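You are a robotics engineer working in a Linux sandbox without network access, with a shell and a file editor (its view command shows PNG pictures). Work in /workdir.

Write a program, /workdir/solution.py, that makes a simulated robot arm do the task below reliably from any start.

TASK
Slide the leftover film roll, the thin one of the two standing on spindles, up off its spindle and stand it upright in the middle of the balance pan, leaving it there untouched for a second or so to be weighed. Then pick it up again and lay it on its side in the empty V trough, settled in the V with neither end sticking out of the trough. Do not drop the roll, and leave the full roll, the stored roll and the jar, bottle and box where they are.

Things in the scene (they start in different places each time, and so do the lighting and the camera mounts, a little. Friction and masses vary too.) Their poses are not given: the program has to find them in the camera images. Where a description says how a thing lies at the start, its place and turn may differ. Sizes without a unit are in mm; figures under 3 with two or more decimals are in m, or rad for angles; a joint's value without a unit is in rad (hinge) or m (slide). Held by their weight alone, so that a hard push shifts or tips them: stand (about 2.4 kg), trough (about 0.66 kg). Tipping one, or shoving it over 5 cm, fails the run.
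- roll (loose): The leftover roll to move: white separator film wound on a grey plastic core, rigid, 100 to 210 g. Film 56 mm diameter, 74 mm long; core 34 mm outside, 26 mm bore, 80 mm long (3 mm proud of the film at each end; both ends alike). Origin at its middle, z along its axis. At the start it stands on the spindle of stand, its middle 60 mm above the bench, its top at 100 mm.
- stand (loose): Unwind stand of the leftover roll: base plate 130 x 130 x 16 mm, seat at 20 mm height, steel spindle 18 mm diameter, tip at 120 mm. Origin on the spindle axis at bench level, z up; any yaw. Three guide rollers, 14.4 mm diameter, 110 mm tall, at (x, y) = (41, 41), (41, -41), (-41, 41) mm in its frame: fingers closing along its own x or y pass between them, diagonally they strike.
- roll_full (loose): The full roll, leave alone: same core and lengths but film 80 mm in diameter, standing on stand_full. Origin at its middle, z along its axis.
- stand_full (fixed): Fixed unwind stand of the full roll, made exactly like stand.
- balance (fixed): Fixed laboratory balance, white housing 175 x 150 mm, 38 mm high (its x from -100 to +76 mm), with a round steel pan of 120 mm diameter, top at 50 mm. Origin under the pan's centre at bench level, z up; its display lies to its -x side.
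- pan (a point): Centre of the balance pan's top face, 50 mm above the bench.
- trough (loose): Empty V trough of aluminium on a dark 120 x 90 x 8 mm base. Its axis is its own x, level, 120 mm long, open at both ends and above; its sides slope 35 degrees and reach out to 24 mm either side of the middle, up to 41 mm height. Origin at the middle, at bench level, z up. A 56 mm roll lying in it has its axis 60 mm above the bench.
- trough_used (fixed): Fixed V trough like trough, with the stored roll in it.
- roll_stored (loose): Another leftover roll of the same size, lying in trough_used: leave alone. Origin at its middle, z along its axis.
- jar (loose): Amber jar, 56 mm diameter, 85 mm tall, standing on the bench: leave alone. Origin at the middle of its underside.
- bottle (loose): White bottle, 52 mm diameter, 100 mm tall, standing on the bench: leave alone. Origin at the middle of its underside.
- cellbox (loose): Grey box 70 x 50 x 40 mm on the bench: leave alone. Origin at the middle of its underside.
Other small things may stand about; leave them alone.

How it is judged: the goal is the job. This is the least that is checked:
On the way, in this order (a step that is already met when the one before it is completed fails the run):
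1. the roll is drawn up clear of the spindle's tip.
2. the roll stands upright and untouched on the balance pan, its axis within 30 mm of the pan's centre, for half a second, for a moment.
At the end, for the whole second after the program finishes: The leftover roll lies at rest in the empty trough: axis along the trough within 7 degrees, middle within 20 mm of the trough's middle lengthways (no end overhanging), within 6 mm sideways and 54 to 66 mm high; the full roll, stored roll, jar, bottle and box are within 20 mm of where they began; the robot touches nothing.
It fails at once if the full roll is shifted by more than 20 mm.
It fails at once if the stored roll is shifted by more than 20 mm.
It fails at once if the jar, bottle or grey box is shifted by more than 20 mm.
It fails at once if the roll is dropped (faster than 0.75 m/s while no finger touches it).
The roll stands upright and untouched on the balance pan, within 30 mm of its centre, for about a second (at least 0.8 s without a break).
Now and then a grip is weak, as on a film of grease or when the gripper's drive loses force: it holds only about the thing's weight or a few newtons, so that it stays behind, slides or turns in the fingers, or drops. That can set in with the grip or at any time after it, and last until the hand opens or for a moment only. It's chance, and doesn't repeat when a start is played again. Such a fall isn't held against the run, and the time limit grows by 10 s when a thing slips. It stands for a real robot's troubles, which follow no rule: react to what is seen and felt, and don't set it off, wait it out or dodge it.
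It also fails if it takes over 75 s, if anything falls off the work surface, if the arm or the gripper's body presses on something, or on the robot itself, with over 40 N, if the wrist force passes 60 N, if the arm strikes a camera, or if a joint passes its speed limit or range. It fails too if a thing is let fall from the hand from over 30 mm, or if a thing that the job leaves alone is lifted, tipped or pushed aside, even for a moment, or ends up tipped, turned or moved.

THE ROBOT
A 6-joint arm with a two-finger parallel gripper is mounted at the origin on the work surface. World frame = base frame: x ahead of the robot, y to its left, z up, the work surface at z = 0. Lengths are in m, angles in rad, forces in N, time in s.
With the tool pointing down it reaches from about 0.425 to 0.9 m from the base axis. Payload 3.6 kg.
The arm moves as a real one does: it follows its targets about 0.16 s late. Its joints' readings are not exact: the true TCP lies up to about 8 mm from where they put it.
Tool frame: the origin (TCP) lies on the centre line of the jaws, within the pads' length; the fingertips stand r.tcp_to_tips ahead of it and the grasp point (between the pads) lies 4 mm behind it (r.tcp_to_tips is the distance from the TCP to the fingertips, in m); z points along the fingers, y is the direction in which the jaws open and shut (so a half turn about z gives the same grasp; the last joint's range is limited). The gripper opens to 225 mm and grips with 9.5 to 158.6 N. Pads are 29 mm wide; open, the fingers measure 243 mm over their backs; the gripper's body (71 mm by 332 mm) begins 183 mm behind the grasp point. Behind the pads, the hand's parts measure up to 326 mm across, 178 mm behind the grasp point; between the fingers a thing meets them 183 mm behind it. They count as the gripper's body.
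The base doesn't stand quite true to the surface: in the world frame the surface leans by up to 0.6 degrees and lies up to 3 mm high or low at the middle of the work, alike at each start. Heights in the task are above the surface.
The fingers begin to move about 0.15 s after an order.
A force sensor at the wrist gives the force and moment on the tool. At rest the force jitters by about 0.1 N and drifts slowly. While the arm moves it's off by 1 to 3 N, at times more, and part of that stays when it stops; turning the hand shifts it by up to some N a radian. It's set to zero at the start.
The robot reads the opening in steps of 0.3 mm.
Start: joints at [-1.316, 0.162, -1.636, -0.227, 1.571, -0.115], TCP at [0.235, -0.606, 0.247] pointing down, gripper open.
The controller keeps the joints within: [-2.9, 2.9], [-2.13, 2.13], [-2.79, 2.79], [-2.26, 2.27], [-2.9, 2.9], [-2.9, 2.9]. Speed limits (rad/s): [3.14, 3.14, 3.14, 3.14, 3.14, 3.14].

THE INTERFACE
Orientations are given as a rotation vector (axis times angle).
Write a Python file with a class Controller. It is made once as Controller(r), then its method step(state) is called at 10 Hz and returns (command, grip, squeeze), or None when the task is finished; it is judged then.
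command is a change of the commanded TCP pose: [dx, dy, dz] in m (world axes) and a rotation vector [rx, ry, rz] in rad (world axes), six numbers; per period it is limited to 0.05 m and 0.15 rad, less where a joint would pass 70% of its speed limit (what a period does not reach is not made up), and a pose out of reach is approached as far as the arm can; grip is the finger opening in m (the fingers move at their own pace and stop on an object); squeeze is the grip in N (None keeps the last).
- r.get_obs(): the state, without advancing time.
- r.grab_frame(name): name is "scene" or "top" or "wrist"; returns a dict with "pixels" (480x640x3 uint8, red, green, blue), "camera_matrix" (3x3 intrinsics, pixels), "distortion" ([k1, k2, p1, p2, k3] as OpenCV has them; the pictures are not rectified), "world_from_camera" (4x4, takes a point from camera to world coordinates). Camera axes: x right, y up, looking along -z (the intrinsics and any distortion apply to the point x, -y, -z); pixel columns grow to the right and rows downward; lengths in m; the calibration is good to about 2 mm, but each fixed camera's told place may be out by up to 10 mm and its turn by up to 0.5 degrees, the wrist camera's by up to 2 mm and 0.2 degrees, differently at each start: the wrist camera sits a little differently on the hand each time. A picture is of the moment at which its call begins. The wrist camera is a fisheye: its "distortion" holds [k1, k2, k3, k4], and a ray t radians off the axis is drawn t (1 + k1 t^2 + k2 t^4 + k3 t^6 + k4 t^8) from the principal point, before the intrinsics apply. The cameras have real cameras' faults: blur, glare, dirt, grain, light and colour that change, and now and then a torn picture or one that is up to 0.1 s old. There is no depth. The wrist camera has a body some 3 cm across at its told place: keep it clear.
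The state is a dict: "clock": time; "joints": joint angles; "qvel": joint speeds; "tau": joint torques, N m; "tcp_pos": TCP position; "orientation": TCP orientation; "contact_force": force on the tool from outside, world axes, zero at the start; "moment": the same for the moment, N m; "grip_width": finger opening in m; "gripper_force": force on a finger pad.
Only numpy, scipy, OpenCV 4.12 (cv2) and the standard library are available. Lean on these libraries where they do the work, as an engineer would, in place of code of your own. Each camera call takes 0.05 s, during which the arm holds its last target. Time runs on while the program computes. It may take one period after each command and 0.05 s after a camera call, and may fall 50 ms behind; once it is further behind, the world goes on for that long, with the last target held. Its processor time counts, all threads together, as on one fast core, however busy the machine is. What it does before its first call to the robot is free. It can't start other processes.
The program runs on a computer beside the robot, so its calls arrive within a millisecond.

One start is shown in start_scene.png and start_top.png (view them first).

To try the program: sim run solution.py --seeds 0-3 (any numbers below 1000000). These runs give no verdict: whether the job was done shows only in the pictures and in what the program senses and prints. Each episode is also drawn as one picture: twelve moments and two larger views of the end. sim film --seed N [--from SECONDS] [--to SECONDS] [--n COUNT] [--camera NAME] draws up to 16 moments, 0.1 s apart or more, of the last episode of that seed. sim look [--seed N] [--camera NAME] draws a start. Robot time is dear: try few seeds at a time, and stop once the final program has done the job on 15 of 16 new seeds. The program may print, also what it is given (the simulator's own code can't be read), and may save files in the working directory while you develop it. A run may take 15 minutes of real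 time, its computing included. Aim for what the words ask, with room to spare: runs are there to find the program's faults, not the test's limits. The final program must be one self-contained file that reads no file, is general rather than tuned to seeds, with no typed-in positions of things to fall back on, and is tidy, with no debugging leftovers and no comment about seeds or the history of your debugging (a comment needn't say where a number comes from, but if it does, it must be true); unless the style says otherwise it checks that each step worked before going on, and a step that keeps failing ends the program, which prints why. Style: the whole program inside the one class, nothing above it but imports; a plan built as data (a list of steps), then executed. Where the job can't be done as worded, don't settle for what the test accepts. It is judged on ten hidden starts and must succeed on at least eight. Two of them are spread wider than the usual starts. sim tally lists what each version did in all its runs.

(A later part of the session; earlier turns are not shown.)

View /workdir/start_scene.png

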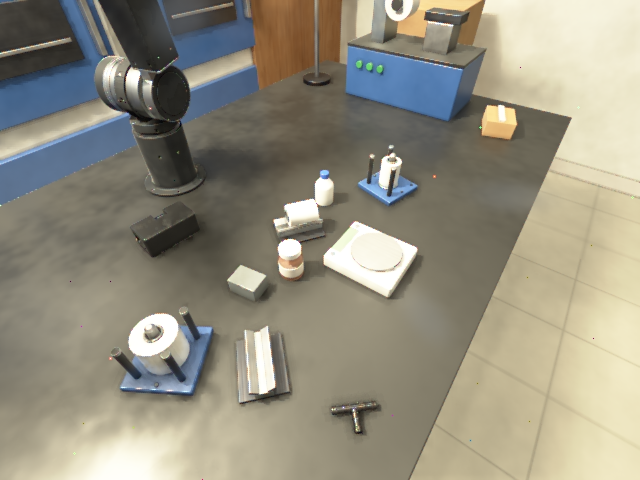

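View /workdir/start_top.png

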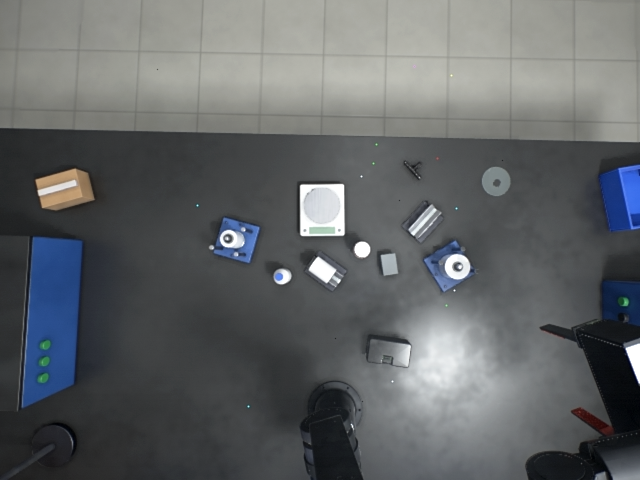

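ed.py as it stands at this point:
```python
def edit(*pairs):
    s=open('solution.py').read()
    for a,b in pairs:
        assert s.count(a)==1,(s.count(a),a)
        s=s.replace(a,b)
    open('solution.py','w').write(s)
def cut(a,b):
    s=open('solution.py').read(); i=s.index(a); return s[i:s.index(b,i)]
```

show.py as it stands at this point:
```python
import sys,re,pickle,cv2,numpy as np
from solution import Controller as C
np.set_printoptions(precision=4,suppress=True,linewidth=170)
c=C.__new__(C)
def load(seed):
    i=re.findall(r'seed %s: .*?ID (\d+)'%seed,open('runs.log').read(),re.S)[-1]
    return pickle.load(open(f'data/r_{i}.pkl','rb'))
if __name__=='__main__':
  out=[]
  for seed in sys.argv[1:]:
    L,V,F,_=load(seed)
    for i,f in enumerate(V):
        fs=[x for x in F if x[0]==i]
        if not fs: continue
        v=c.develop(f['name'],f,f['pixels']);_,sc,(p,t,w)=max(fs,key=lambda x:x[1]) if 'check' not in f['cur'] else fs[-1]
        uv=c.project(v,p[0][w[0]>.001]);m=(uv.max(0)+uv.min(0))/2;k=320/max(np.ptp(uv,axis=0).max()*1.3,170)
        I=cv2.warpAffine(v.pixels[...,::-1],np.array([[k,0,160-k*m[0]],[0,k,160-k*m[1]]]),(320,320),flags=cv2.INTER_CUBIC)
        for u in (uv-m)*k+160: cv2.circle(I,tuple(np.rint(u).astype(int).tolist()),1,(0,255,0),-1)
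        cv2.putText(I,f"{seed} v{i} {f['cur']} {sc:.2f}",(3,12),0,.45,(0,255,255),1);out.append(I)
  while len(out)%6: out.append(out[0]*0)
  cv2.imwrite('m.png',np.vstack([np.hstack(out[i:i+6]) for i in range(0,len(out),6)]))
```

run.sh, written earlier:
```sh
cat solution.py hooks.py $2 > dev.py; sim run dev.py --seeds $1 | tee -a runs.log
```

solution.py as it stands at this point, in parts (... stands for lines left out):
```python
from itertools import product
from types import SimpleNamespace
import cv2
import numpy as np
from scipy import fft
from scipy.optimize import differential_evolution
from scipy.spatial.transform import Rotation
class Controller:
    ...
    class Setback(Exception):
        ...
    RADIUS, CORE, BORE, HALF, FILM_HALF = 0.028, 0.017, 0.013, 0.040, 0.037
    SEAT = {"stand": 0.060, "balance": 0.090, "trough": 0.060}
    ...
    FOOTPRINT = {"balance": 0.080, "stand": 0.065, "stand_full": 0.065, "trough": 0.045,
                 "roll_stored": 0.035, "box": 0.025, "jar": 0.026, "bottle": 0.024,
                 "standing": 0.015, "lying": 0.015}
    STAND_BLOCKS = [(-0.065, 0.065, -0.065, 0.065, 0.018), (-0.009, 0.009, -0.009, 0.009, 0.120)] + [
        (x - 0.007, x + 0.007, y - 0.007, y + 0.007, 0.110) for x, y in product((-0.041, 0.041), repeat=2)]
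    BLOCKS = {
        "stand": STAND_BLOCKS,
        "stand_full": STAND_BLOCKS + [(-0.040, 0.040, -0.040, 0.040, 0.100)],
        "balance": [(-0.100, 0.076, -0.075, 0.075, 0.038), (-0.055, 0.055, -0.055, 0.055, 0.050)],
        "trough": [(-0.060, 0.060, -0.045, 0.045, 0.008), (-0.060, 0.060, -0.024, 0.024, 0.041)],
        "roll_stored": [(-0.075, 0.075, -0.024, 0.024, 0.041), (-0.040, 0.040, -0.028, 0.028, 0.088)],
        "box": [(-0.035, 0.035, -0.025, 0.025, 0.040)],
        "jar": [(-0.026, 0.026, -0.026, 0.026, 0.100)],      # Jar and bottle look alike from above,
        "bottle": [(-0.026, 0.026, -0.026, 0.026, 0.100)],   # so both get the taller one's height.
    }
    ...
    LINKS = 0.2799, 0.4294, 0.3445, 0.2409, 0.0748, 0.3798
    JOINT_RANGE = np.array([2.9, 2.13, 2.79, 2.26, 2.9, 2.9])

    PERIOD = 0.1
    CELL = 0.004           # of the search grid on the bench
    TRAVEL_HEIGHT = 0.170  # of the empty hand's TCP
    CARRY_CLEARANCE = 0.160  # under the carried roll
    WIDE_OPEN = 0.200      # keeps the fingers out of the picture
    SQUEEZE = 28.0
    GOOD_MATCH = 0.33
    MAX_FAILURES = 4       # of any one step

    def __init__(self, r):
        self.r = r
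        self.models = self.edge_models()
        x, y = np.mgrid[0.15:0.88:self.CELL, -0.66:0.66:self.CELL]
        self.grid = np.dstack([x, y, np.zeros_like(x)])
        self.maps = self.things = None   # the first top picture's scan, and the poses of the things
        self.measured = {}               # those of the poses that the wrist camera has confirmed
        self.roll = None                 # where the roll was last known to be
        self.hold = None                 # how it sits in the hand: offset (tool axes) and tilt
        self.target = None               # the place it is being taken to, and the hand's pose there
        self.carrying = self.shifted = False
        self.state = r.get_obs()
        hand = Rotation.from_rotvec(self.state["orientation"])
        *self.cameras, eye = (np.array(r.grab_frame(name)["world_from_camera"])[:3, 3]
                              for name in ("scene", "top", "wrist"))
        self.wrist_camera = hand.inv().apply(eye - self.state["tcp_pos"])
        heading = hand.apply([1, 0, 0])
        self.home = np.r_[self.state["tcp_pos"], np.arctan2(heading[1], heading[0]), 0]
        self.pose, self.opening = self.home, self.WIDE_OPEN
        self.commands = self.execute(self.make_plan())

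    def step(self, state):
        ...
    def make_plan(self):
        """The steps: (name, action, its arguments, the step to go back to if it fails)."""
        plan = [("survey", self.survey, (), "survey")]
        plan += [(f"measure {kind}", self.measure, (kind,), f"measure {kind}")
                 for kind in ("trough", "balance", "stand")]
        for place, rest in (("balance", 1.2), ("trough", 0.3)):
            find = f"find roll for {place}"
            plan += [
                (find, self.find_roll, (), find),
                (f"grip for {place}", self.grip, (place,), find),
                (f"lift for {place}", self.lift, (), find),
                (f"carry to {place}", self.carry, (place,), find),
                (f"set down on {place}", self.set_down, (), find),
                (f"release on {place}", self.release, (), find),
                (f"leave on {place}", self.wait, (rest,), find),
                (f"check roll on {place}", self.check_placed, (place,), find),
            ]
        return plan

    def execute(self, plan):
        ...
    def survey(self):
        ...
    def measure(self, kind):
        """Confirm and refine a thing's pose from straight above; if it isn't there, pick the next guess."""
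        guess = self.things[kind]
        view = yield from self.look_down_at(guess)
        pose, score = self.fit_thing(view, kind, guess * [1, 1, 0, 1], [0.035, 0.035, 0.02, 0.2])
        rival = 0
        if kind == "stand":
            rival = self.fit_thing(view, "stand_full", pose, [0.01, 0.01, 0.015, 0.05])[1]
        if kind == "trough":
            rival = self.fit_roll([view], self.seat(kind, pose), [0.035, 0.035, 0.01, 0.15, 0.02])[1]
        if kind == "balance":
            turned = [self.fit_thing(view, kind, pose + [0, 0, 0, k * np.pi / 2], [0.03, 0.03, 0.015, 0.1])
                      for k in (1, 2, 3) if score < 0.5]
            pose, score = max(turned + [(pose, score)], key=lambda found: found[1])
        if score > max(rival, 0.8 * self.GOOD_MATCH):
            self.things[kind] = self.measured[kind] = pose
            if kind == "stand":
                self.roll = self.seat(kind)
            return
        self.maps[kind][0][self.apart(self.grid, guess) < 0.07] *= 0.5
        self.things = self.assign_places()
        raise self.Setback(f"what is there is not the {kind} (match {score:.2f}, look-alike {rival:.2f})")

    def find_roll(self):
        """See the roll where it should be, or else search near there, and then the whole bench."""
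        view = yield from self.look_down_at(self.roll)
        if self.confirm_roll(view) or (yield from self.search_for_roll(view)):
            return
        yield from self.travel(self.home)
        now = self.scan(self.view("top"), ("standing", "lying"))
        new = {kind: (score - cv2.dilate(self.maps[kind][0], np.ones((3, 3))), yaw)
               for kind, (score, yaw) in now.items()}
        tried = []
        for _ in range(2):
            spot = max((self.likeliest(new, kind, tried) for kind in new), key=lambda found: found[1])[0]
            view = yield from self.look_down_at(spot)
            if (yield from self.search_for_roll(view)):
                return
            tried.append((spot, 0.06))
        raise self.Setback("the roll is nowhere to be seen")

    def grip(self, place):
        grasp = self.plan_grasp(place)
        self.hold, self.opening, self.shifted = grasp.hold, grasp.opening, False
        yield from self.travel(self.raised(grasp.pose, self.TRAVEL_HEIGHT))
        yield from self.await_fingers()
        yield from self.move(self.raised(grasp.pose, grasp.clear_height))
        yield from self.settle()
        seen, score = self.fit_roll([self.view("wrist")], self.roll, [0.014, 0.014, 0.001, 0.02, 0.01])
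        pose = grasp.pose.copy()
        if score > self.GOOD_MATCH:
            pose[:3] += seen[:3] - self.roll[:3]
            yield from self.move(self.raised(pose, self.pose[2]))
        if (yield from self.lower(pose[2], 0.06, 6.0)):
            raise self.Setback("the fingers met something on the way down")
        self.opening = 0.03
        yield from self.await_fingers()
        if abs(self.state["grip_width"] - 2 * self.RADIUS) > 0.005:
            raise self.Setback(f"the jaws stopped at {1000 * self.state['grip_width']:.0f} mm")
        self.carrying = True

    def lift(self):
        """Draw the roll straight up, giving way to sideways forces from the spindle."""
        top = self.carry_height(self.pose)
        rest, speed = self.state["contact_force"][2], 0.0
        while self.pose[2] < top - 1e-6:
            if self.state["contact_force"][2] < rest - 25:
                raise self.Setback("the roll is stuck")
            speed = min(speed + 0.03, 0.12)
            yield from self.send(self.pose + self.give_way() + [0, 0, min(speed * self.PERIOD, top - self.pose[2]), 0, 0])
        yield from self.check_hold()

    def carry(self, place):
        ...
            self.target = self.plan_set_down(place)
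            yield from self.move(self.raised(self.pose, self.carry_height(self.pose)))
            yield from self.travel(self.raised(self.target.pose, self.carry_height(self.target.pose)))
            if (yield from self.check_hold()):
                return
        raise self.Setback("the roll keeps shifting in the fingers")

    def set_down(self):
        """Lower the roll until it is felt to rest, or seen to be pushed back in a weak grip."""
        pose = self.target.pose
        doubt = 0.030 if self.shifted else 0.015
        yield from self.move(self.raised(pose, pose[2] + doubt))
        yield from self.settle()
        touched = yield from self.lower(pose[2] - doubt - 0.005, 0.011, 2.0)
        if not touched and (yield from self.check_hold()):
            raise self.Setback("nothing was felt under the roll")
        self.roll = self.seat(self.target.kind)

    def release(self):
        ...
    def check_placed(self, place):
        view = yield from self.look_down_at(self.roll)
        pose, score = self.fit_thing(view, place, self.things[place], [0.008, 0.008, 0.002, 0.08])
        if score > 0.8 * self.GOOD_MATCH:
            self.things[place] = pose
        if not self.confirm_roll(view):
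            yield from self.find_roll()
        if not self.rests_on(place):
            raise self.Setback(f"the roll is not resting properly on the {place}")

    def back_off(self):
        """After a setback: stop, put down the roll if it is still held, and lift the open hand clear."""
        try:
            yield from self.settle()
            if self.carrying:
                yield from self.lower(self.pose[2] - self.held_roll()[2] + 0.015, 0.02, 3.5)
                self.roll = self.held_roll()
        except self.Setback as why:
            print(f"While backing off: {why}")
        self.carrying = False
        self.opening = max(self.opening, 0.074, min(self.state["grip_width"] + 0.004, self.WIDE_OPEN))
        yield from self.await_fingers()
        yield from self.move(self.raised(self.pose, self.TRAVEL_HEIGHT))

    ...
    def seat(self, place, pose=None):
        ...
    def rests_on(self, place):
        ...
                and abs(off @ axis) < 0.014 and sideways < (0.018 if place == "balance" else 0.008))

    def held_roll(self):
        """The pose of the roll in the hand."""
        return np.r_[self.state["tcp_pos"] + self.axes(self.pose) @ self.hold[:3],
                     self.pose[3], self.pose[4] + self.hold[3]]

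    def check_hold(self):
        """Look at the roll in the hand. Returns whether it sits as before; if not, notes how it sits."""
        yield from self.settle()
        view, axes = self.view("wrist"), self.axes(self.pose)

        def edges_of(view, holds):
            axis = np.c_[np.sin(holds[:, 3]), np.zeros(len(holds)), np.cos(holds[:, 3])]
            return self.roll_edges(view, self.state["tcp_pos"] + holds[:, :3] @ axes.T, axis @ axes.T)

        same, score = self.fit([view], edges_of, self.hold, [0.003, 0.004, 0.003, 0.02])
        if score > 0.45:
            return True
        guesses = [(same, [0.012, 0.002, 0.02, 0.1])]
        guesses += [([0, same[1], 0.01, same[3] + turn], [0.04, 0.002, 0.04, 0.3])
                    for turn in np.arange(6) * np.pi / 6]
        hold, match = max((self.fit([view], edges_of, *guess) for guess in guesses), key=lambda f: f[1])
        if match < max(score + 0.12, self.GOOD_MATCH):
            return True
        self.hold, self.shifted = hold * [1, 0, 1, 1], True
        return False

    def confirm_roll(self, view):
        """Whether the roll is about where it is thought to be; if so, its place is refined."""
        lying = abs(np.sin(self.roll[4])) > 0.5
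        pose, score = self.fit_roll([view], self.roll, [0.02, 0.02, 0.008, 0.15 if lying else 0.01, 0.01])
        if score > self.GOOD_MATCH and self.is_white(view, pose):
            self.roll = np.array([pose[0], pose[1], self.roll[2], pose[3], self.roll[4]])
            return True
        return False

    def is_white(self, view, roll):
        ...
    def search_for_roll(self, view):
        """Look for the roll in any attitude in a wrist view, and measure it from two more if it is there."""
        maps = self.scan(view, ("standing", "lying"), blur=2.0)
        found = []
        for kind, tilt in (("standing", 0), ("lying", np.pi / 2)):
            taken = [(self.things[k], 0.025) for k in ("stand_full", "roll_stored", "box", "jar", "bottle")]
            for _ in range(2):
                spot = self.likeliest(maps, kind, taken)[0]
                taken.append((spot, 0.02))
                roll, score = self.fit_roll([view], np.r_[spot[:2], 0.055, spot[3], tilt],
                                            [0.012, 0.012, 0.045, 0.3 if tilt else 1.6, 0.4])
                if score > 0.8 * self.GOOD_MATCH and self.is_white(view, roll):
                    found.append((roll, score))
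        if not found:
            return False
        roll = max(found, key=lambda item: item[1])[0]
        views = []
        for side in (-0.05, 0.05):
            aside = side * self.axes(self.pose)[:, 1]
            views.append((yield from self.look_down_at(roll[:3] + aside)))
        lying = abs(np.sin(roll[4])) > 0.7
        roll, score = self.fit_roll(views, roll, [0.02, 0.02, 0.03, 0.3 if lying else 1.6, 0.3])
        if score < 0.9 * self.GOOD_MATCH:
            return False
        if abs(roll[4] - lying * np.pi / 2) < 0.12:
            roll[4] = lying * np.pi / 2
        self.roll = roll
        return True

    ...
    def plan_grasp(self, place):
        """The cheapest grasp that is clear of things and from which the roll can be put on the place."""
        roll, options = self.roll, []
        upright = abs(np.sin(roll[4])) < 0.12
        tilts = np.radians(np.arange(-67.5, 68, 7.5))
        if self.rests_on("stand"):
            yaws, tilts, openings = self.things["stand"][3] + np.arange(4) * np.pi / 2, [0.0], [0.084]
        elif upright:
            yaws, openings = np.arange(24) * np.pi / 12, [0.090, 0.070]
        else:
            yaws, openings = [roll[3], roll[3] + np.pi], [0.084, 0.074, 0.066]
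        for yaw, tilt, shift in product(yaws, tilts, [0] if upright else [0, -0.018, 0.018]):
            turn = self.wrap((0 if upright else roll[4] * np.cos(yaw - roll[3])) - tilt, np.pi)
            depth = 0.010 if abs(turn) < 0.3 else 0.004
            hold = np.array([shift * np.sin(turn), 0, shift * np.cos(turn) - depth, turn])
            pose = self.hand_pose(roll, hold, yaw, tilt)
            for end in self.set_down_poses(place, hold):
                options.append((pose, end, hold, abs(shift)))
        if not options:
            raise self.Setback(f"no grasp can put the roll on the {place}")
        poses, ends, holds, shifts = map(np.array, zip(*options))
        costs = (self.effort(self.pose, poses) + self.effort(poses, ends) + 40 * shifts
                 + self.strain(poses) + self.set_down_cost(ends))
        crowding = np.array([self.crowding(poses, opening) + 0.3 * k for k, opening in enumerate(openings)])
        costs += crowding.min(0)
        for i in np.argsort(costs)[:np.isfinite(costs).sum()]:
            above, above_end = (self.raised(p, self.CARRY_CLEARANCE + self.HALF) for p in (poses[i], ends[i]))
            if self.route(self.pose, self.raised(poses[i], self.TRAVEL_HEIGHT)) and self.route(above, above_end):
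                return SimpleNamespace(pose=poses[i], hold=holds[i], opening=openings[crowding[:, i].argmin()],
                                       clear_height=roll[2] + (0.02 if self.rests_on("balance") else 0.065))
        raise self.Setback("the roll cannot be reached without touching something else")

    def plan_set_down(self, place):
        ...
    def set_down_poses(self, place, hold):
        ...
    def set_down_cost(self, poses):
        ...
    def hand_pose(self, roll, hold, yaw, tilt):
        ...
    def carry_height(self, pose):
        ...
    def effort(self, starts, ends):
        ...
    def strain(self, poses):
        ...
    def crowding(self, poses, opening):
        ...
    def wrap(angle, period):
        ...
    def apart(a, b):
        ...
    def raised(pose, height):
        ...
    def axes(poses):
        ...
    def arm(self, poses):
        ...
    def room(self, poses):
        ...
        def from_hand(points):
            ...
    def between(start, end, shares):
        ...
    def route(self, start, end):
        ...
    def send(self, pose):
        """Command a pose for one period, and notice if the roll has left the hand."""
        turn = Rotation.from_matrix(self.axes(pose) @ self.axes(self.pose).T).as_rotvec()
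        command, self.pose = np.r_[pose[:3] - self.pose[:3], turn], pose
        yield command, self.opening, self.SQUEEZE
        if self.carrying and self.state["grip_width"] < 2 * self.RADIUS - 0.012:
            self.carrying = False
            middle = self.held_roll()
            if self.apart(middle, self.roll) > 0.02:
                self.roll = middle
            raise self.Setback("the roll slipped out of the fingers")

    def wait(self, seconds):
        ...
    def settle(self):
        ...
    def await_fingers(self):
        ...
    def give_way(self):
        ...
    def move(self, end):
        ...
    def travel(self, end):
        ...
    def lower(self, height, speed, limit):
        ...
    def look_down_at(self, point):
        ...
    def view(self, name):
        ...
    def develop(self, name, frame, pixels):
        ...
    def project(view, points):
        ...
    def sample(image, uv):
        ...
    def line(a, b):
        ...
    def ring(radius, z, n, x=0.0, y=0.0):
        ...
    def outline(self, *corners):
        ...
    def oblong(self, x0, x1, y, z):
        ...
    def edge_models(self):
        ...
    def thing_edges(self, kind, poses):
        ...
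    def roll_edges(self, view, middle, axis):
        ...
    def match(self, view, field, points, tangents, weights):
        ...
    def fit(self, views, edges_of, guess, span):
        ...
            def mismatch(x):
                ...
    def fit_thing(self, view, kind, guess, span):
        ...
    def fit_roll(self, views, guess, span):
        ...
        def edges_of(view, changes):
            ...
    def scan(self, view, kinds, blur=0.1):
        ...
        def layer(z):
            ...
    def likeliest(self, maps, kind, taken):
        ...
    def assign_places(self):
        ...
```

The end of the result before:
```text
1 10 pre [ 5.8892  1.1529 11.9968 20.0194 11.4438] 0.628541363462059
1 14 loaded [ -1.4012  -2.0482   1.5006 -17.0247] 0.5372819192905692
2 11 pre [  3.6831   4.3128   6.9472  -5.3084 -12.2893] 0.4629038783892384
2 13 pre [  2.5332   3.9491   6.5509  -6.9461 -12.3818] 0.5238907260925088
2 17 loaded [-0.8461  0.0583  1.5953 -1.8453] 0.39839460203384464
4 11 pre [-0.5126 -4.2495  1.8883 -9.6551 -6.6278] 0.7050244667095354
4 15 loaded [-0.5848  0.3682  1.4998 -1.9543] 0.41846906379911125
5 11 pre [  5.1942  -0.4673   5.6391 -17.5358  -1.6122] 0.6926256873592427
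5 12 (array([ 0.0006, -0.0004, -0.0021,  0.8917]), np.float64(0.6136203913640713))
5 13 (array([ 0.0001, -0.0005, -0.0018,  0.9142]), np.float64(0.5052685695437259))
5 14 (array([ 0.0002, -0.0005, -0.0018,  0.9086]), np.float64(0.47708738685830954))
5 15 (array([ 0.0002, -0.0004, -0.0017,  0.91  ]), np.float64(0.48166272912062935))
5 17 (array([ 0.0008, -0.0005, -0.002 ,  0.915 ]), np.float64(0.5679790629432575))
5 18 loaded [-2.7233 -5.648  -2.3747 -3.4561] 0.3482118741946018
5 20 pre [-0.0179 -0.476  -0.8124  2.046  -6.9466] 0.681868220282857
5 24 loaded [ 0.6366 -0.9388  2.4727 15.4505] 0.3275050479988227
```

```bash
cd /workdir; python3 - <<'E'
from ed import *
edit((cut("        pose, score = self.fit_thing(view, place, self.things[place]","    def back_off"),'''        if not self.confirm_roll(view):
            yield from self.find_roll()
        if place == "trough" and not self.rests_on(place):   # The trough is loose and may have moved.
            pose, score = self.fit_thing(view, "trough_loaded", self.things[place], [0.02, 0.02, 0.001, 0.2])
            if score > self.GOOD_MATCH:
                self.things[place] = pose
        if not self.rests_on(place):
            raise self.Setback(f"the roll is not resting properly on the {place}")

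'''))
E
cat > ev.py <<'E'
from show import *
for s in sys.argv[1:]:
  L,V,F,th=load(s)
  w=[l for l in L if l['carrying'] and (l['gripper_force']<24 or l['grip_width']<.054)]
  if w: print(s,'weak',[(round(l['clock'],1),l['cur'][:5],round(l['gripper_force'],1),round(l['grip_width']*1e3,1),round(float(l['contact_force'][2]),1)) for l in w][:40])
E
bash run.sh 6-11 | grep -v -e 'release on' -e 'leave on' -e drawn; python3 ev.py 6 7 8 9 10 11
```

```text
seed 6: ran (42.61 s, 2.06 s of it while the program computed)
  peaks (forces smoothed over 0.04 s; joint_speed as a share of its limit): {'wrist_N': 9.01, 'joint_speed': 0.49}
  printed:
    ID 217732430955487
    [0.1] survey
    [0.2] measure trough
         fit v 1 [ 0.4692  0.1026 -0.0034  0.7109] d [-0.8 10.6 -3.4] 0.49
         fit v 1 [-0.0193 -0.009  -0.0122 -0.0164 -0.0135] d [-19.3  -9.  -12.2] 0.26
    [4.2] measure balance
         fit v 2 [ 0.5621  0.2863 -0.0076  0.0899] d [-3.9 10.3 -7.6] 0.64
    [6.1] measure stand
         fit v 3 [ 0.4773 -0.3393 -0.0093  0.5569] d [ 3.3 12.7 -9.3] 0.59
         fit v 3 [ 0.477  -0.3387 -0.0111  0.5586] d [-0.2  0.7 -1.8] 0.43
    [9.1] find roll for balance
         fit v 4 [ 0.0006 -0.0002  0.0044  0.0089  0.0091] d [ 0.6 -0.2  4.4] 0.56
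    [9.1] grip for balance
         grasp [ 0.4779 -0.3397  0.0407 -1.0139  0.    ] [ 0.    0.   -0.01  0.  ] 0.084 0.0
         fit v 5 [-0.0011 -0.0004  0.0012 -0.0026 -0.0118] d [-1.1 -0.4  1.2] 0.47
         lower False above limit 0.8 [ 0.4769 -0.3404  0.0419 -1.0139  0.    ]
    [14.3] lift for balance
         fit v 6 [-0.0014 -0.0002 -0.009  -0.0245] d [-1.4 -0.2  1. ] 0.63
    [16.1] carry to balance
         fit v 7 [-0.0021 -0.0008 -0.0074 -0.0079] d [-2.1 -0.8  2.6] 0.64
    [19.0] set down on balance
         lower True above limit 22.0 [0.5621 0.2863 0.0743 0.0899 0.    ]
    [24.4] check roll on balance
         fit v 8 [ 0.0009  0.0003 -0.0025  0.007  -0.0003] d [ 0.9  0.3 -2.5] 0.52
    [25.4] find roll for trough
         fit v 9 [-0.     -0.0001 -0.0012  0.0085  0.0009] d [-0.  -0.1 -1.2] 0.52
    [25.4] grip for trough
         grasp [ 0.5647  0.2848  0.0792 -0.7854  0.6545] [-0.      0.     -0.004  -0.6545] 0.09 0.06
         fit v 10 [ 0.0018 -0.0016 -0.0012 -0.015  -0.0122] d [ 1.8 -1.6 -1.2] 0.58
         lower False above limit 0.9 [ 0.5667  0.2831  0.0789 -0.7854  0.6545]
    [30.0] lift for trough
         fit v 11 [-0.0012 -0.0013 -0.0018 -0.678 ] d [-1.2 -1.3  2.2] 0.64
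    [31.6] carry to trough
         fit v 12 [ 0.0002 -0.0007 -0.0006 -0.6794] d [ 0.2 -0.7  3.4] 0.51
    [34.8] set down on trough
         lower True above limit 24.5 [ 0.4667  0.1005  0.0591  0.7109 -0.9163]
    [39.0] check roll on trough
         fit v 13 [ 0.0022  0.0016 -0.004   0.0025 -0.0099] d [ 2.2  1.6 -4. ] 0.67
    Done: the roll was weighed and lies in the trough.
seed 7: ran (41.78 s, 3.12 s of it while the program computed)
  peaks (forces smoothed over 0.04 s; joint_speed as a share of its limit): {'wrist_N': 8.16, 'joint_speed': 0.46}
  printed:
    ID 217732429549137
    [0.1] survey
    [0.2] measure trough
         fit v 1 [ 0.6312 -0.2241 -0.0089  3.0047] d [-2.8  7.9 -8.9] 0.62
         fit v 1 [ 0.0184  0.0126 -0.0003 -0.0296  0.0186] d [18.4 12.6 -0.3] 0.28
    [3.3] measure balance
         fit v 2 [ 0.6765  0.2195 -0.0079  5.9318] d [-1.5 11.5 -7.9] 0.69
    [5.6] measure stand
         fit v 3 [ 0.4808  0.0538 -0.0103  0.1067] d [ -5.2   9.8 -10.3] 0.73
         fit v 3 [ 0.4802  0.0541 -0.012   0.1082] d [-0.6  0.3 -1.7] 0.56
    [7.4] find roll for balance
         fit v 4 [ 0.0004 -0.0003  0.0048 -0.0056 -0.0051] d [ 0.4 -0.3  4.8] 0.72
    [7.4] grip for balance
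         grasp [ 0.4813  0.0534  0.0397 -1.4641  0.    ] [ 0.    0.   -0.01  0.  ] 0.084 0.01
         fit v 5 [ 0.0012  0.001   0.0012  0.0138 -0.0052] d [1.2 1.  1.2] 0.7
         lower False above limit 0.7 [ 0.4825  0.0541  0.0411 -1.4641  0.    ]
    [12.7] lift for balance
         fit v 6 [-0.     -0.0018 -0.0126 -0.0232] d [-0.  -1.8 -2.6] 0.7
    [14.6] carry to balance
         fit v 7 [ 0.0002 -0.0016 -0.012  -0.0179] d [ 0.2 -1.6 -2. ] 0.66
    [16.3] set down on balance
         lower True above limit 18.1 [ 0.6765  0.2195  0.0706 -1.1368  0.    ]
    [22.1] check roll on balance
         fit v 8 [ 0.0024 -0.0003  0.     -0.0041  0.0029] d [ 2.4 -0.3  0. ] 0.65
    [23.0] find roll for trough
         fit v 9 [ 0.      0.      0.0001 -0.0075  0.0028] d [0.  0.  0.1] 0.65
    [23.0] grip for trough
         grasp [ 0.678   0.2227  0.0806 -1.309  -1.1781] [ 0.      0.     -0.004   1.1781] 0.09 0.06
         fit v 10 [ 0.0013  0.0083  0.0012 -0.0145 -0.006 ] d [1.3 8.3 1.2] 0.46
         lower False above limit 1.9 [ 0.6809  0.2235  0.0886 -1.309  -1.1781]
    [28.2] lift for trough
         fit v 11 [ 0.0012 -0.0015 -0.0048  1.1558] d [ 1.2 -1.5 -0.8] 0.44
         fit v 11 [ 0.0008 -0.0016 -0.0038  1.0861] d [-0.4 -0.1  1. ] 0.44
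         fit v 11 [ 0.0009 -0.0016 -0.0039  1.0882] d [  0.9  -0.1 -13.9] 0.44
         fit v 11 [ 0.0043 -0.0014 -0.0076  1.3051] d [  4.3   0.  -17.6] 0.4
         fit v 11 [-0.0018 -0.0007  0.0144  2.0751] d [-1.8  0.8  4.4] 0.27
         fit v 11 [-0.027  -0.0015  0.0314  2.6882] d [-27.   -0.1  21.4] 0.16
         fit v 11 [-0.0086  0.0007  0.0326  3.6231] d [-8.6  2.2 22.6] 0.23
         fit v 11 [-0.0157 -0.001  -0.023   4.0227] d [-15.7   0.4 -33. ] 0.29
    [29.7] carry to trough
         fit v 12 [ 0.0012 -0.0011 -0.0029  1.1589] d [ 1.2 -1.1  1.1] 0.57
    [34.3] set down on trough
         lower True above limit 23.8 [ 0.6327 -0.2243  0.0512 -0.1369  0.3927]
    [38.8] check roll on trough
         fit v 13 [ 0.0014  0.0004  0.0045  0.0004 -0.0096] d [1.4 0.4 4.5] 0.69
    Done: the roll was weighed and lies in the trough.
seed 8: ran (40.33 s, 1.98 s of it while the program computed)
  peaks (forces smoothed over 0.04 s; joint_speed as a share of its limit): {'wrist_N': 8.46, 'joint_speed': 0.4}
  printed:
    ID 217732430260657
    [0.1] survey
    [0.2] measure trough
         fit v 1 [ 0.5973 -0.1561 -0.0071  3.0539] d [-0.7 11.9 -7.1] 0.57
         fit v 1 [-0.0143  0.0079  0.0085 -0.0093  0.0241] d [-14.3   7.9   8.5] 0.31
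    [3.4] measure balance
         fit v 2 [ 0.6351  0.1437 -0.0088  0.3028] d [-6.9 11.7 -8.8] 0.71
    [5.3] measure stand
         fit v 3 [ 0.577   0.3366 -0.0079  0.3427] d [-9.   8.6 -7.9] 0.72
         fit v 3 [ 0.5761  0.3369 -0.01    0.3417] d [-0.9  0.3 -2. ] 0.54
    [6.8] find roll for balance
         fit v 4 [ 0.0007 -0.0001  0.0026 -0.0007 -0.0022] d [ 0.7 -0.1  2.6] 0.72
    [6.8] grip for balance
         grasp [ 0.5777  0.3364  0.0421 -1.2281  0.    ] [ 0.    0.   -0.01  0.  ] 0.084 0.01
         fit v 5 [ 0.0005  0.0007  0.0012  0.0197 -0.0071] d [0.5 0.7 1.2] 0.68
         lower False above limit 0.7 [ 0.5782  0.3368  0.0434 -1.2281  0.    ]
    [12.0] lift for balance
         fit v 6 [-0.002  -0.0019 -0.0069 -0.0155] d [-2.  -1.9  3.1] 0.71
    [13.8] carry to balance
         fit v 7 [-0.0014 -0.0011 -0.0076 -0.0098] d [-1.4 -1.1  2.4] 0.66
    [15.3] set down on balance
         lower True above limit 21.2 [ 0.6351  0.1437  0.0728 -1.2679  0.    ]
    [20.7] check roll on balance
         fit v 8 [ 0.0011 -0.0006 -0.004   0.0006  0.0023] d [ 1.1 -0.6 -4. ] 0.64
    [21.7] find roll for trough
         fit v 9 [-0.0001  0.     -0.0034 -0.0087  0.0041] d [-0.1  0.  -3.4] 0.64
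    [21.7] grip for trough
         grasp [ 0.6377  0.1404  0.0788 -1.0472  0.9163] [-0.      0.     -0.004  -0.9163] 0.09 0.08
         fit v 10 [ 0.0009 -0.0018 -0.0012 -0.0146 -0.0124] d [ 0.9 -1.8 -1.2] 0.64
         lower False above limit 0.9 [ 0.6388  0.1383  0.0788 -1.0472  0.9163]
    [26.1] lift for trough
         fit v 11 [-0.0006 -0.0017 -0.0017 -0.9214] d [-0.6 -1.7  2.3] 0.73
    [27.7] carry to trough
         fit v 12 [-0.0014 -0.0012 -0.0003 -0.9412] d [-1.4 -1.2  3.7] 0.48
    [31.9] set down on trough
         lower True above limit 23.7 [ 0.5949 -0.1559  0.0537 -0.0877 -0.6545]
    [36.2] check roll on trough
         fit v 13 [ 0.0013 -0.0002  0.      0.0035  0.0113] d [ 1.3 -0.2  0. ] 0.68
    Done: the roll was weighed and lies in the trough.
seed 9: ran (47.26 s, 1.81 s of it while the program computed)
  peaks (forces smoothed over 0.04 s; joint_speed as a share of its limit): {'wrist_N': 10.86, 'joint_speed': 0.46}
  printed:
    ID 217732430333587
    [0.1] survey
    [0.2] measure trough
         fit v 1 [ 0.6582  0.2725 -0.0049  0.092 ] d [-15.8   0.5  -4.9] 0.55
         fit v 1 [0.0163 0.0088 0.0076 0.0246 0.0032] d [16.3  8.8  7.6] 0.29
    [5.1] measure balance
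         fit v 2 [ 0.5125 -0.4313 -0.0121  0.3174] d [ -5.5  -3.3 -12.1] 0.67
    [8.5] measure stand
         fit v 3 [ 0.497   0.1325 -0.008   1.3251] d [-17.    0.5  -8. ] 0.71
         fit v 3 [ 0.4966  0.1328 -0.0091  1.3284] d [-0.4  0.2 -1.1] 0.51
    [11.2] find roll for balance
         fit v 4 [ 0.0009 -0.0001  0.0027 -0.0089  0.0017] d [ 0.9 -0.1  2.7] 0.72
    [12.1] grip for balance
         grasp [ 0.4979  0.1324  0.042  -0.2457  0.    ] [ 0.    0.   -0.01  0.  ] 0.084 0.01
         fit v 5 [-0.0004  0.0005  0.0012  0.0033 -0.0071] d [-0.4  0.5  1.2] 0.67
         lower False above limit 0.7 [ 0.4977  0.1328  0.0434 -0.2457  0.    ]
    [16.9] lift for balance
         fit v 6 [-0.0015 -0.0004 -0.0078 -0.0201] d [-1.5 -0.4  2.2] 0.65
    [18.8] carry to balance
         fit v 7 [-0.0019 -0.0002 -0.0064 -0.0055] d [-1.9 -0.2  3.6] 0.72
    [21.5] set down on balance
         lower True above limit 23.6 [ 0.5125 -0.4313  0.0713 -1.2534  0.    ]
    [26.7] check roll on balance
         fit v 8 [ 0.0015 -0.0009 -0.0026  0.0037  0.0012] d [ 1.5 -0.9 -2.6] 0.57
    [27.7] find roll for trough
         fit v 9 [-0.0003 -0.0002 -0.0024 -0.0015 -0.0008] d [-0.3 -0.2 -2.4] 0.58
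    [27.7] grip for trough
         grasp [ 0.5167 -0.4307  0.0759 -2.618  -1.0472] [ 0.      0.     -0.004   1.0472] 0.09 0.06
         fit v 10 [ 0.0085  0.0015 -0.0011  0.0236  0.0125] d [ 8.5  1.5 -1.1] 0.52
         lower False above limit 0.8 [ 0.521  -0.4313  0.0834 -2.618  -1.0472]
    [33.0] lift for trough
         fit v 11 [-0.0009  0.0001 -0.0013  1.0223] d [-0.9  0.1  2.7] 0.51
    [34.5] carry to trough
         fit v 12 [ 0.     -0.0001 -0.0077  1.0582] d [ 0.  -0.1 -3.7] 0.46
    [39.0] set down on trough
         lower True above limit 16.9 [0.6602 0.2727 0.0484 0.092  0.5236]
    [43.9] check roll on trough
         fit v 13 [-0.0025  0.0003 -0.0039 -0.0072 -0.0101] d [-2.5  0.3 -3.9] 0.65
    Done: the roll was weighed and lies in the trough.
seed 10: ran (42.03 s, 1.88 s of it while the program computed)
  peaks (forces smoothed over 0.04 s; joint_speed as a share of its limit): {'wrist_N': 8.98, 'joint_speed': 0.43}
  printed:
    ID 217809234326599
    [0.1] survey
    [0.2] measure trough
         fit v 1 [ 0.5553 -0.2776 -0.0086  2.8394] d [ 1.3  6.4 -8.6] 0.64
         fit v 1 [-0.016  -0.0024  0.0075  0.0502  0.0243] d [-16.   -2.4   7.5] 0.29
    [2.8] measure balance
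         fit v 2 [ 0.4236 -0.4208 -0.0115  0.2498] d [  5.6  -0.8 -11.5] 0.72
    [4.5] measure stand
         fit v 3 [ 0.6348  0.1761 -0.0092  1.0541] d [-3.2  8.1 -9.2] 0.73
         fit v 3 [ 0.6344  0.1763 -0.0105  1.057 ] d [-0.4  0.2 -1.3] 0.57
    [7.4] find roll for balance
         fit v 4 [ 0.0004 -0.0003  0.0035  0.0035  0.0017] d [ 0.4 -0.3  3.5] 0.72
    [7.4] grip for balance
         grasp [ 0.6353  0.1758  0.0408 -0.5167  0.    ] [ 0.    0.   -0.01  0.  ] 0.084 0.0
         fit v 5 [-0.0013  0.0003  0.0012  0.0147 -0.0101] d [-1.3  0.3  1.2] 0.74
         lower False above limit 0.8 [ 0.6342  0.1758  0.0423 -0.5167  0.    ]
    [12.5] lift for balance
         fit v 6 [-0.0013 -0.0026 -0.0082 -0.0248] d [-1.3 -2.6  1.8] 0.72
    [14.3] carry to balance
         fit v 7 [-0.0014 -0.0024 -0.0063  0.0077] d [-1.4 -2.4  3.7] 0.62
    [17.2] set down on balance
         lower True above limit 23.2 [ 0.4236 -0.4208  0.0715 -1.321   0.    ]
    [22.6] check roll on balance
         fit v 8 [ 0.0034 -0.0005 -0.0033 -0.0005  0.0056] d [ 3.4 -0.5 -3.3] 0.62
    [23.6] find roll for trough
         fit v 9 [-0.0002  0.0001 -0.0036 -0.0065  0.0081] d [-0.2  0.1 -3.6] 0.63
    [23.6] grip for trough
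         grasp [ 0.43   -0.4193  0.077  -2.618  -1.1781] [ 0.      0.     -0.004   1.1781] 0.09 0.06
         fit v 10 [ 0.0107 -0.0017 -0.0012 -0.0006  0.0125] d [10.7 -1.7 -1.2] 0.46
         lower False above limit 1.3 [ 0.4354 -0.4237  0.0855 -2.618  -1.1781]
    [28.8] lift for trough
         fit v 11 [ 0.0001 -0.0021 -0.0065  1.1603] d [ 0.1 -2.1 -2.5] 0.46
    [30.3] carry to trough
         fit v 12 [-0.0002 -0.0026 -0.0055  1.1642] d [-0.2 -2.6 -1.5] 0.59
    [34.3] set down on trough
         lower True above limit 19.2 [ 0.5567 -0.278   0.0473 -0.3022  0.3927]
    [39.0] check roll on trough
         fit v 13 [-0.0013  0.003  -0.0016 -0.0154  0.0109] d [-1.3  3.  -1.6] 0.7
    Done: the roll was weighed and lies in the trough.
seed 11: ran (38.04 s, 1.79 s of it while the program computed)
  peaks (forces smoothed over 0.04 s; joint_speed as a share of its limit): {'wrist_N': 9.34, 'joint_speed': 0.34}
  printed:
    ID 217809594900997
    [0.1] survey
    [0.2] measure trough
         fit v 1 [ 0.3974 -0.2968 -0.0089  0.7388] d [ 7.4  7.2 -8.9] 0.58
         fit v 1 [-0.0055 -0.0188  0.0073 -0.0025 -0.0204] d [ -5.5 -18.8   7.3] 0.29
    [2.5] measure balance
         fit v 2 [ 0.6041 -0.2782 -0.0132  6.1397] d [  6.1   5.8 -13.2] 0.7
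    [4.4] measure stand
         fit v 3 [ 0.4388 -0.0589 -0.0087  0.622 ] d [ 4.8  9.1 -8.7] 0.71
         fit v 3 [ 0.4382 -0.0583 -0.0104  0.6214] d [-0.6  0.6 -1.8] 0.51
    [6.1] find roll for balance
         fit v 4 [0.0007 0.     0.0027 0.0056 0.0079] d [0.7 0.  2.7] 0.72
    [6.1] grip for balance
         grasp [ 0.4395 -0.059   0.0413 -0.9488  0.    ] [ 0.    0.   -0.01  0.  ] 0.084 0.01
         fit v 5 [-0.0004  0.0001  0.0012  0.0193 -0.0075] d [-0.4  0.1  1.2] 0.68
         lower False above limit 0.8 [ 0.4393 -0.0591  0.0426 -0.9488  0.    ]
    [11.3] lift for balance
         fit v 6 [-0.0008 -0.0003 -0.0093 -0.0218] d [-0.8 -0.3  0.7] 0.63
    [13.2] carry to balance
         fit v 7 [-0.0013  0.0001 -0.0078 -0.0236] d [-1.3  0.1  2.2] 0.6
    [14.9] set down on balance
         lower True above limit 24.4 [ 0.6041 -0.2782  0.071  -0.9289  0.    ]
    [20.1] check roll on balance
         fit v 8 [ 0.0004 -0.0008 -0.0017 -0.0067  0.0011] d [ 0.4 -0.8 -1.7] 0.61
    [21.1] find roll for trough
         fit v 9 [-0.0001 -0.0001 -0.0009  0.0053 -0.0018] d [-0.1 -0.1 -0.9] 0.61
    [21.1] grip for trough
         grasp [ 0.6052 -0.276   0.0744 -1.8326 -0.9163] [ 0.      0.     -0.004   0.9163] 0.09 0.05
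         fit v 10 [ 0.0071  0.0078  0.0008 -0.0209 -0.0025] d [7.1 7.8 0.8] 0.64
         lower False above limit 0.9 [ 0.6102 -0.2742  0.0835 -1.8326 -0.9163]
    [25.8] lift for trough
         fit v 11 [-0.0003  0.0002 -0.0035  0.8915] d [-0.3  0.2  0.5] 0.68
    [27.2] carry to trough
         fit v 12 [-0.001  -0.     -0.0027  0.9104] d [-1.  -0.   1.3] 0.6
    [30.4] set down on trough
         lower True above limit 20.5 [ 0.3956 -0.2984  0.0487 -2.4028  0.6545]
    [35.1] check roll on trough
         fit v 13 [ 0.0028  0.0016  0.0005 -0.0023 -0.0065] d [2.8 1.6 0.5] 0.68
    Done: the roll was weighed and lies in the trough.
6 run
```

```bash
cd /workdir; python3 - <<'E'
from ed import *
edit(
("[0.014, 0.014, 0.001, 0.02, 0.01]","[0.017, 0.017, 0.0005, 0.02, 0.01]"),
("    GOOD_MATCH = 0.33\n","    FAIR_MATCH, GOOD_MATCH = 0.32, 0.42\n"),
("max(rival, 0.8 * self.GOOD_MATCH)","max(rival, self.FAIR_MATCH)"),
("        if score > self.GOOD_MATCH:\n            pose[:3]","        if score > self.FAIR_MATCH:\n            pose[:3]"),
("            if score > self.GOOD_MATCH:\n                self.things","            if score > self.FAIR_MATCH:\n                self.things"),
("max(score + 0.12, self.GOOD_MATCH)","max(score + 0.12, self.FAIR_MATCH)"),
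("        if score > 0.45:","        if score > self.GOOD_MATCH:"),
("score > 0.8 * self.GOOD_MATCH and","score > self.FAIR_MATCH and"),
('''        if (yield from self.lower(pose[2], 0.06, 6.0)):''','''        if (yield from self.lower(pose[2], 0.02 if grasp.tight else 0.06, 5.0)):'''),
('''        self.carrying = True
''','''        self.check_squeeze()
        self.carrying = True
'''),
(cut("        top = self.carry_height(self.pose)","    def set_down(self)"),'''        bottom, top = self.pose[2], self.carry_height(self.pose)
        rest, rise = self.state["contact_force"][2], 0.0
        while self.pose[2] < top - 1e-6:
            if self.state["contact_force"][2] < rest - 25:
                raise self.Setback("the roll is stuck")
            if self.pose[2] < bottom + 0.05:   # Low enough to be put straight back.
                self.check_squeeze()
            rise = min(rise + 0.003, 0.012, top - self.pose[2])
            yield from self.send(self.pose + self.give_way() + [0, 0, rise, 0, 0])
        yield from self.check_hold()

    def carry(self, place):
        """Bring the roll just above its place, and aim again if it has shifted in the fingers."""
        for _ in range(3):
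            self.target = self.plan_set_down(place)
            end = self.target.pose
            if self.apart(self.pose, end) > 0.04 or abs(self.pose[3] - end[3]) > 0.2:
                yield from self.move(self.raised(self.pose, self.carry_height(self.pose)))
                yield from self.travel(self.raised(end, self.carry_height(end)))
            yield from self.travel(self.raised(end, end[2] + 0.04))
            if (yield from self.check_hold()):
                return
        raise self.Setback("the roll keeps shifting in the fingers")

'''),
("+ 0.015, 0.02, 3.5)\n                self.roll = self.held_roll()","+ 0.015, 0.014, 2.0)\n                self.roll = self.held_roll()"),
("    def check_hold(self):",'''    def check_squeeze(self):
        if self.state["gripper_force"] < 0.3 * self.SQUEEZE:
            raise self.Setback(f"the fingers press with only {self.state['gripper_force']:.1f} N")

    def check_hold(self):'''),
('''        lying = abs(np.sin(self.roll[4])) > 0.5
''','''        if self.roll[2] < 0:
            return False
        lying = abs(np.sin(self.roll[4])) > 0.5
''') if 0 else ('''        if self.confirm_roll(view) or (yield''','''        if (not self.fallen and self.confirm_roll(view)) or (yield'''),
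("                self.roll = middle\n","                self.roll, self.fallen = middle, True\n"),
("        self.roll = roll\n        return True","        self.roll, self.fallen = roll, False\n        return True"),
("self.carrying = self.shifted = False","self.carrying = self.shifted = self.fallen = False"),
('''                                       clear_height=''','''                                       tight=crowding[:, i].min() > 1.5,
                                       clear_height='''),
)
E
cat > inj.py <<'E'

_D=Controller
class Controller(_D):
    """development only: opens the jaws for a moment at a chosen time of a step"""
    n=0
    def step(s,st):
        c=super().step(st)
        if s.cur==STEP or s.n: s.n+=1
        if c is not None and AT<=s.n<AT+LEN: c=(c[0],0.060,c[2])
        return c
E
mk(){ (cat inj.py; echo "STEP,AT,LEN='$1',$2,$3") > i.py; }
mk 'lift for balance' 3 2; bash run.sh 12 i.py | grep -v -e 'release on' -e 'leave on'
mk 'carry to balance' 9 2; bash run.sh 13 i.py | grep -v -e 'release on' -e 'leave on'
```

```text
seed 12: ran (56.8 s, 3.75 s of it while the program computed)
  peaks (forces smoothed over 0.04 s; joint_speed as a share of its limit): {'wrist_N': 41.76, 'joint_speed': 0.43}
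  printed:
    ID 218175449993201
    [0.1] survey
    [0.2] measure trough
         fit v 1 [ 0.6621  0.1249 -0.0013  0.2281] d [-3.9  0.9 -1.3] 0.59
         fit v 1 [ 0.0116  0.029  -0.0072 -0.0084  0.0203] d [11.6 29.  -7.2] 0.4
    [4.5] measure balance
         fit v 2 [ 0.5306 -0.2036 -0.0098  5.9182] d [ 0.6  0.4 -9.8] 0.71
    [6.7] measure stand
         fit v 3 [ 0.4547 -0.0011 -0.0084  0.2828] d [-3.3 -1.1 -8.4] 0.7
         fit v 3 [ 0.4544 -0.0006 -0.0087  0.2836] d [-0.3  0.5 -0.4] 0.54
    [8.3] find roll for balance
         fit v 4 [ 0.     -0.0001  0.0028  0.0064 -0.0077] d [ 0.  -0.1  2.8] 0.76
    [8.3] grip for balance
         grasp [ 0.4548 -0.0012  0.0416 -1.288   0.    ] [ 0.    0.   -0.01  0.  ] 0.084 0.01
         fit v 5 [ 0.0007  0.0007  0.0006  0.0112 -0.0052] d [0.7 0.7 0.6] 0.73
         lower False above limit 0.8 [ 0.4555 -0.0007  0.0424 -1.288   0.    ]
    [13.5] lift for balance
    13.9 s: 'lift for balance' failed: the fingers press with only 0.0 N
         lower True above limit 61.6 [ 0.4555 -0.0007  0.0672 -1.288   0.    ]
    [17.3] find roll for balance
         fit v 6 [-0.0006  0.0007 -0.0099 -0.0092 -0.0037] d [-0.6  0.7 -9.9] 0.61
    [18.3] grip for balance
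         grasp [ 0.4569  0.0003  0.0671 -1.309  -0.1309] [ 0.      0.     -0.01    0.1309] 0.09 0.64
         fit v 7 [ 0.0006 -0.0073 -0.0006 -0.0098  0.0016] d [ 0.6 -7.3 -0.6] 0.57
         lower False above limit 1.1 [ 0.4574 -0.0064  0.0641 -1.309  -0.1309]
    [23.2] lift for balance
         fit v 8 [-0.0005  0.0011 -0.0063  0.1147] d [-0.5  1.1  3.7] 0.42
         fit v 8 [-0.0057 -0.0014  0.0111  0.0979] d [-5.2 -2.5 17.4] 0.78
         fit v 8 [-0.0057 -0.0014  0.0109  0.0961] d [-5.7 -2.5  0.9] 0.78
         fit v 8 [ 0.0024 -0.0014  0.008   0.2665] d [ 2.4 -2.5 -2. ] 0.52
         fit v 8 [-0.0306 -0.0002 -0.0245  0.964 ] d [-30.6  -1.2 -34.5] 0.37
         fit v 8 [-0.0458 -0.0009 -0.002   2.0593] d [-45.8  -2.  -12. ] 0.44
         fit v 8 [-0.0365 -0.0014 -0.0069  2.2139] d [-36.5  -2.5 -16.9] 0.5
         fit v 8 [-0.0227 -0.0014  0.0122  2.7088] d [-22.7  -2.4   2.2] 0.53
    [24.9] carry to balance
         fit v 9 [-0.006  -0.0013  0.0132  0.1051] d [-0.4 -1.3  2.1] 0.73
    [28.4] set down on balance
         lower True above limit 37.8 [ 0.5333 -0.2097  0.0935 -1.1504 -0.0979]
    [34.4] check roll on balance
         fit v 10 [ 0.0024 -0.003  -0.0047 -0.0002  0.0039] d [ 2.4 -3.  -4.7] 0.63
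    [35.5] find roll for trough
         fit v 11 [ 0.0002 -0.0002 -0.0047  0.0047  0.0112] d [ 0.2 -0.2 -4.7] 0.61
    [35.5] grip for trough
         grasp [ 0.5332 -0.2103  0.0782 -1.5708  1.0472] [-0.      0.     -0.004  -1.0472] 0.09 0.08
         fit v 12 [-0.0016 -0.0034 -0.0006 -0.0225 -0.0108] d [-1.6 -3.4 -0.6] 0.74
         lower False above limit 0.8 [ 0.5316 -0.2133  0.0799 -1.5708  1.0472]
    [40.2] lift for trough
         fit v 13 [-0.0011 -0.0018 -0.0003 -1.0639] d [-1.1 -1.8  3.7] 0.66
    [41.9] carry to trough
         fit v 14 [-0.0016 -0.0015 -0.0022 -1.0707] d [-1.6 -1.5  1.8] 0.6
    [48.4] set down on trough
         lower True above limit 17.6 [ 0.6601  0.1244  0.0528  0.2281 -0.5236]
    [52.9] check roll on trough
         fit v 15 [ 0.0003  0.0018 -0.0058  0.0124 -0.0085] d [ 0.3  1.8 -5.8] 0.63
    Done: the roll was weighed and lies in the trough.
seed 12 drawn, picture: /workdir/pics/film_13_12.png
1 run
seed 13: ran (29.06 s, 2.66 s of it while the program computed)
  peaks (forces smoothed over 0.04 s; joint_speed as a share of its limit): {'wrist_N': 6.9, 'joint_speed': 0.41}
  printed:
    ID 218259578964986
    [0.1] survey
    [0.2] measure trough
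         fit v 1 [ 0.3682  0.3709 -0.0031  0.7217] d [-17.8  -5.1  -3.1] 0.61
         fit v 1 [ 0.0071  0.0167  0.0125 -0.0111 -0.0154] d [ 7.1 16.7 12.5] 0.36
    [5.5] measure balance
         fit v 2 [ 0.6638  0.239  -0.0095  0.0774] d [-14.2  -5.   -9.5] 0.7
    [7.5] measure stand
         fit v 3 [ 0.5329 -0.2621 -0.0099  0.4345] d [-9.1  1.9 -9.9] 0.75
         fit v 3 [ 0.5327 -0.2617 -0.01    0.4354] d [-0.2  0.4 -0.1] 0.56
    [10.0] find roll for balance
         fit v 4 [ 0.     -0.0007  0.0008  0.0036 -0.0086] d [ 0.  -0.7  0.8] 0.76
    [10.0] grip for balance
         grasp [ 0.5329 -0.2628  0.0401 -1.1363  0.    ] [ 0.    0.   -0.01  0.  ] 0.084 0.01
         fit v 5 [-0.0009  0.0006  0.0006  0.0043 -0.012 ] d [-0.9  0.6  0.6] 0.57
         lower False above limit 0.8 [ 0.532  -0.2623  0.0409 -1.1363  0.    ]
    [15.2] lift for balance
         fit v 6 [-0.0015 -0.0002 -0.0098 -0.0236] d [-1.5 -0.2  0.2] 0.72
    [17.0] carry to balance
    18.6 s: 'carry to balance' failed: the roll slipped out of the fingers
    [19.7] find roll for balance
         fit v 7 [-0.0095 -0.0118 -0.0531  1.0824 -0.4613] d [ -9.5 -11.8 -53.1] 0.35
         fit v 7 [0.0012 0.0136 0.0079 1.3801 0.4872] d [ 1.2 13.6  7.9] 0.34
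         fit v 7 [ 0.0009  0.0002 -0.0327  0.0596  0.0354] d [  0.9   0.2 -32.7] 0.71
         fit v 7 [-0.0046  0.0098  0.0414 -0.0722  0.2955] d [-4.6  9.8 41.4] 0.39
         fit v 8 [ 0.0002 -0.0003  0.0001  0.0086 -0.0282] d [ 0.2 -0.3  0.1] 0.7
    [23.8] grip for balance
    23.8 s: 'grip for balance' failed: the roll cannot be reached without touching something else
    [24.6] find roll for balance
         fit v 10 [ 0.0003 -0.0001 -0.0025 -0.0031  0.0102] d [ 0.3 -0.1 -2.5] 0.7
    [25.5] grip for balance
    25.5 s: 'grip for balance' failed: the roll cannot be reached without touching something else
    [26.2] find roll for balance
         fit v 11 [-0.0003  0.     -0.0025 -0.0003  0.0097] d [-0.3  0.  -2.5] 0.71
    [26.2] grip for balance
    26.2 s: 'grip for balance' failed: the roll cannot be reached without touching something else
    [27.0] find roll for balance
         fit v 12 [ 0.      0.0001 -0.0024  0.0004  0.0124] d [ 0.   0.1 -2.4] 0.71
    [27.0] grip for balance
    27.0 s: 'grip for balance' failed: the roll cannot be reached without touching something else
    Giving up at 'grip for balance': the roll cannot be reached without touching something else
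seed 13 drawn, picture: /workdir/pics/film_14_13.png
1 run
```

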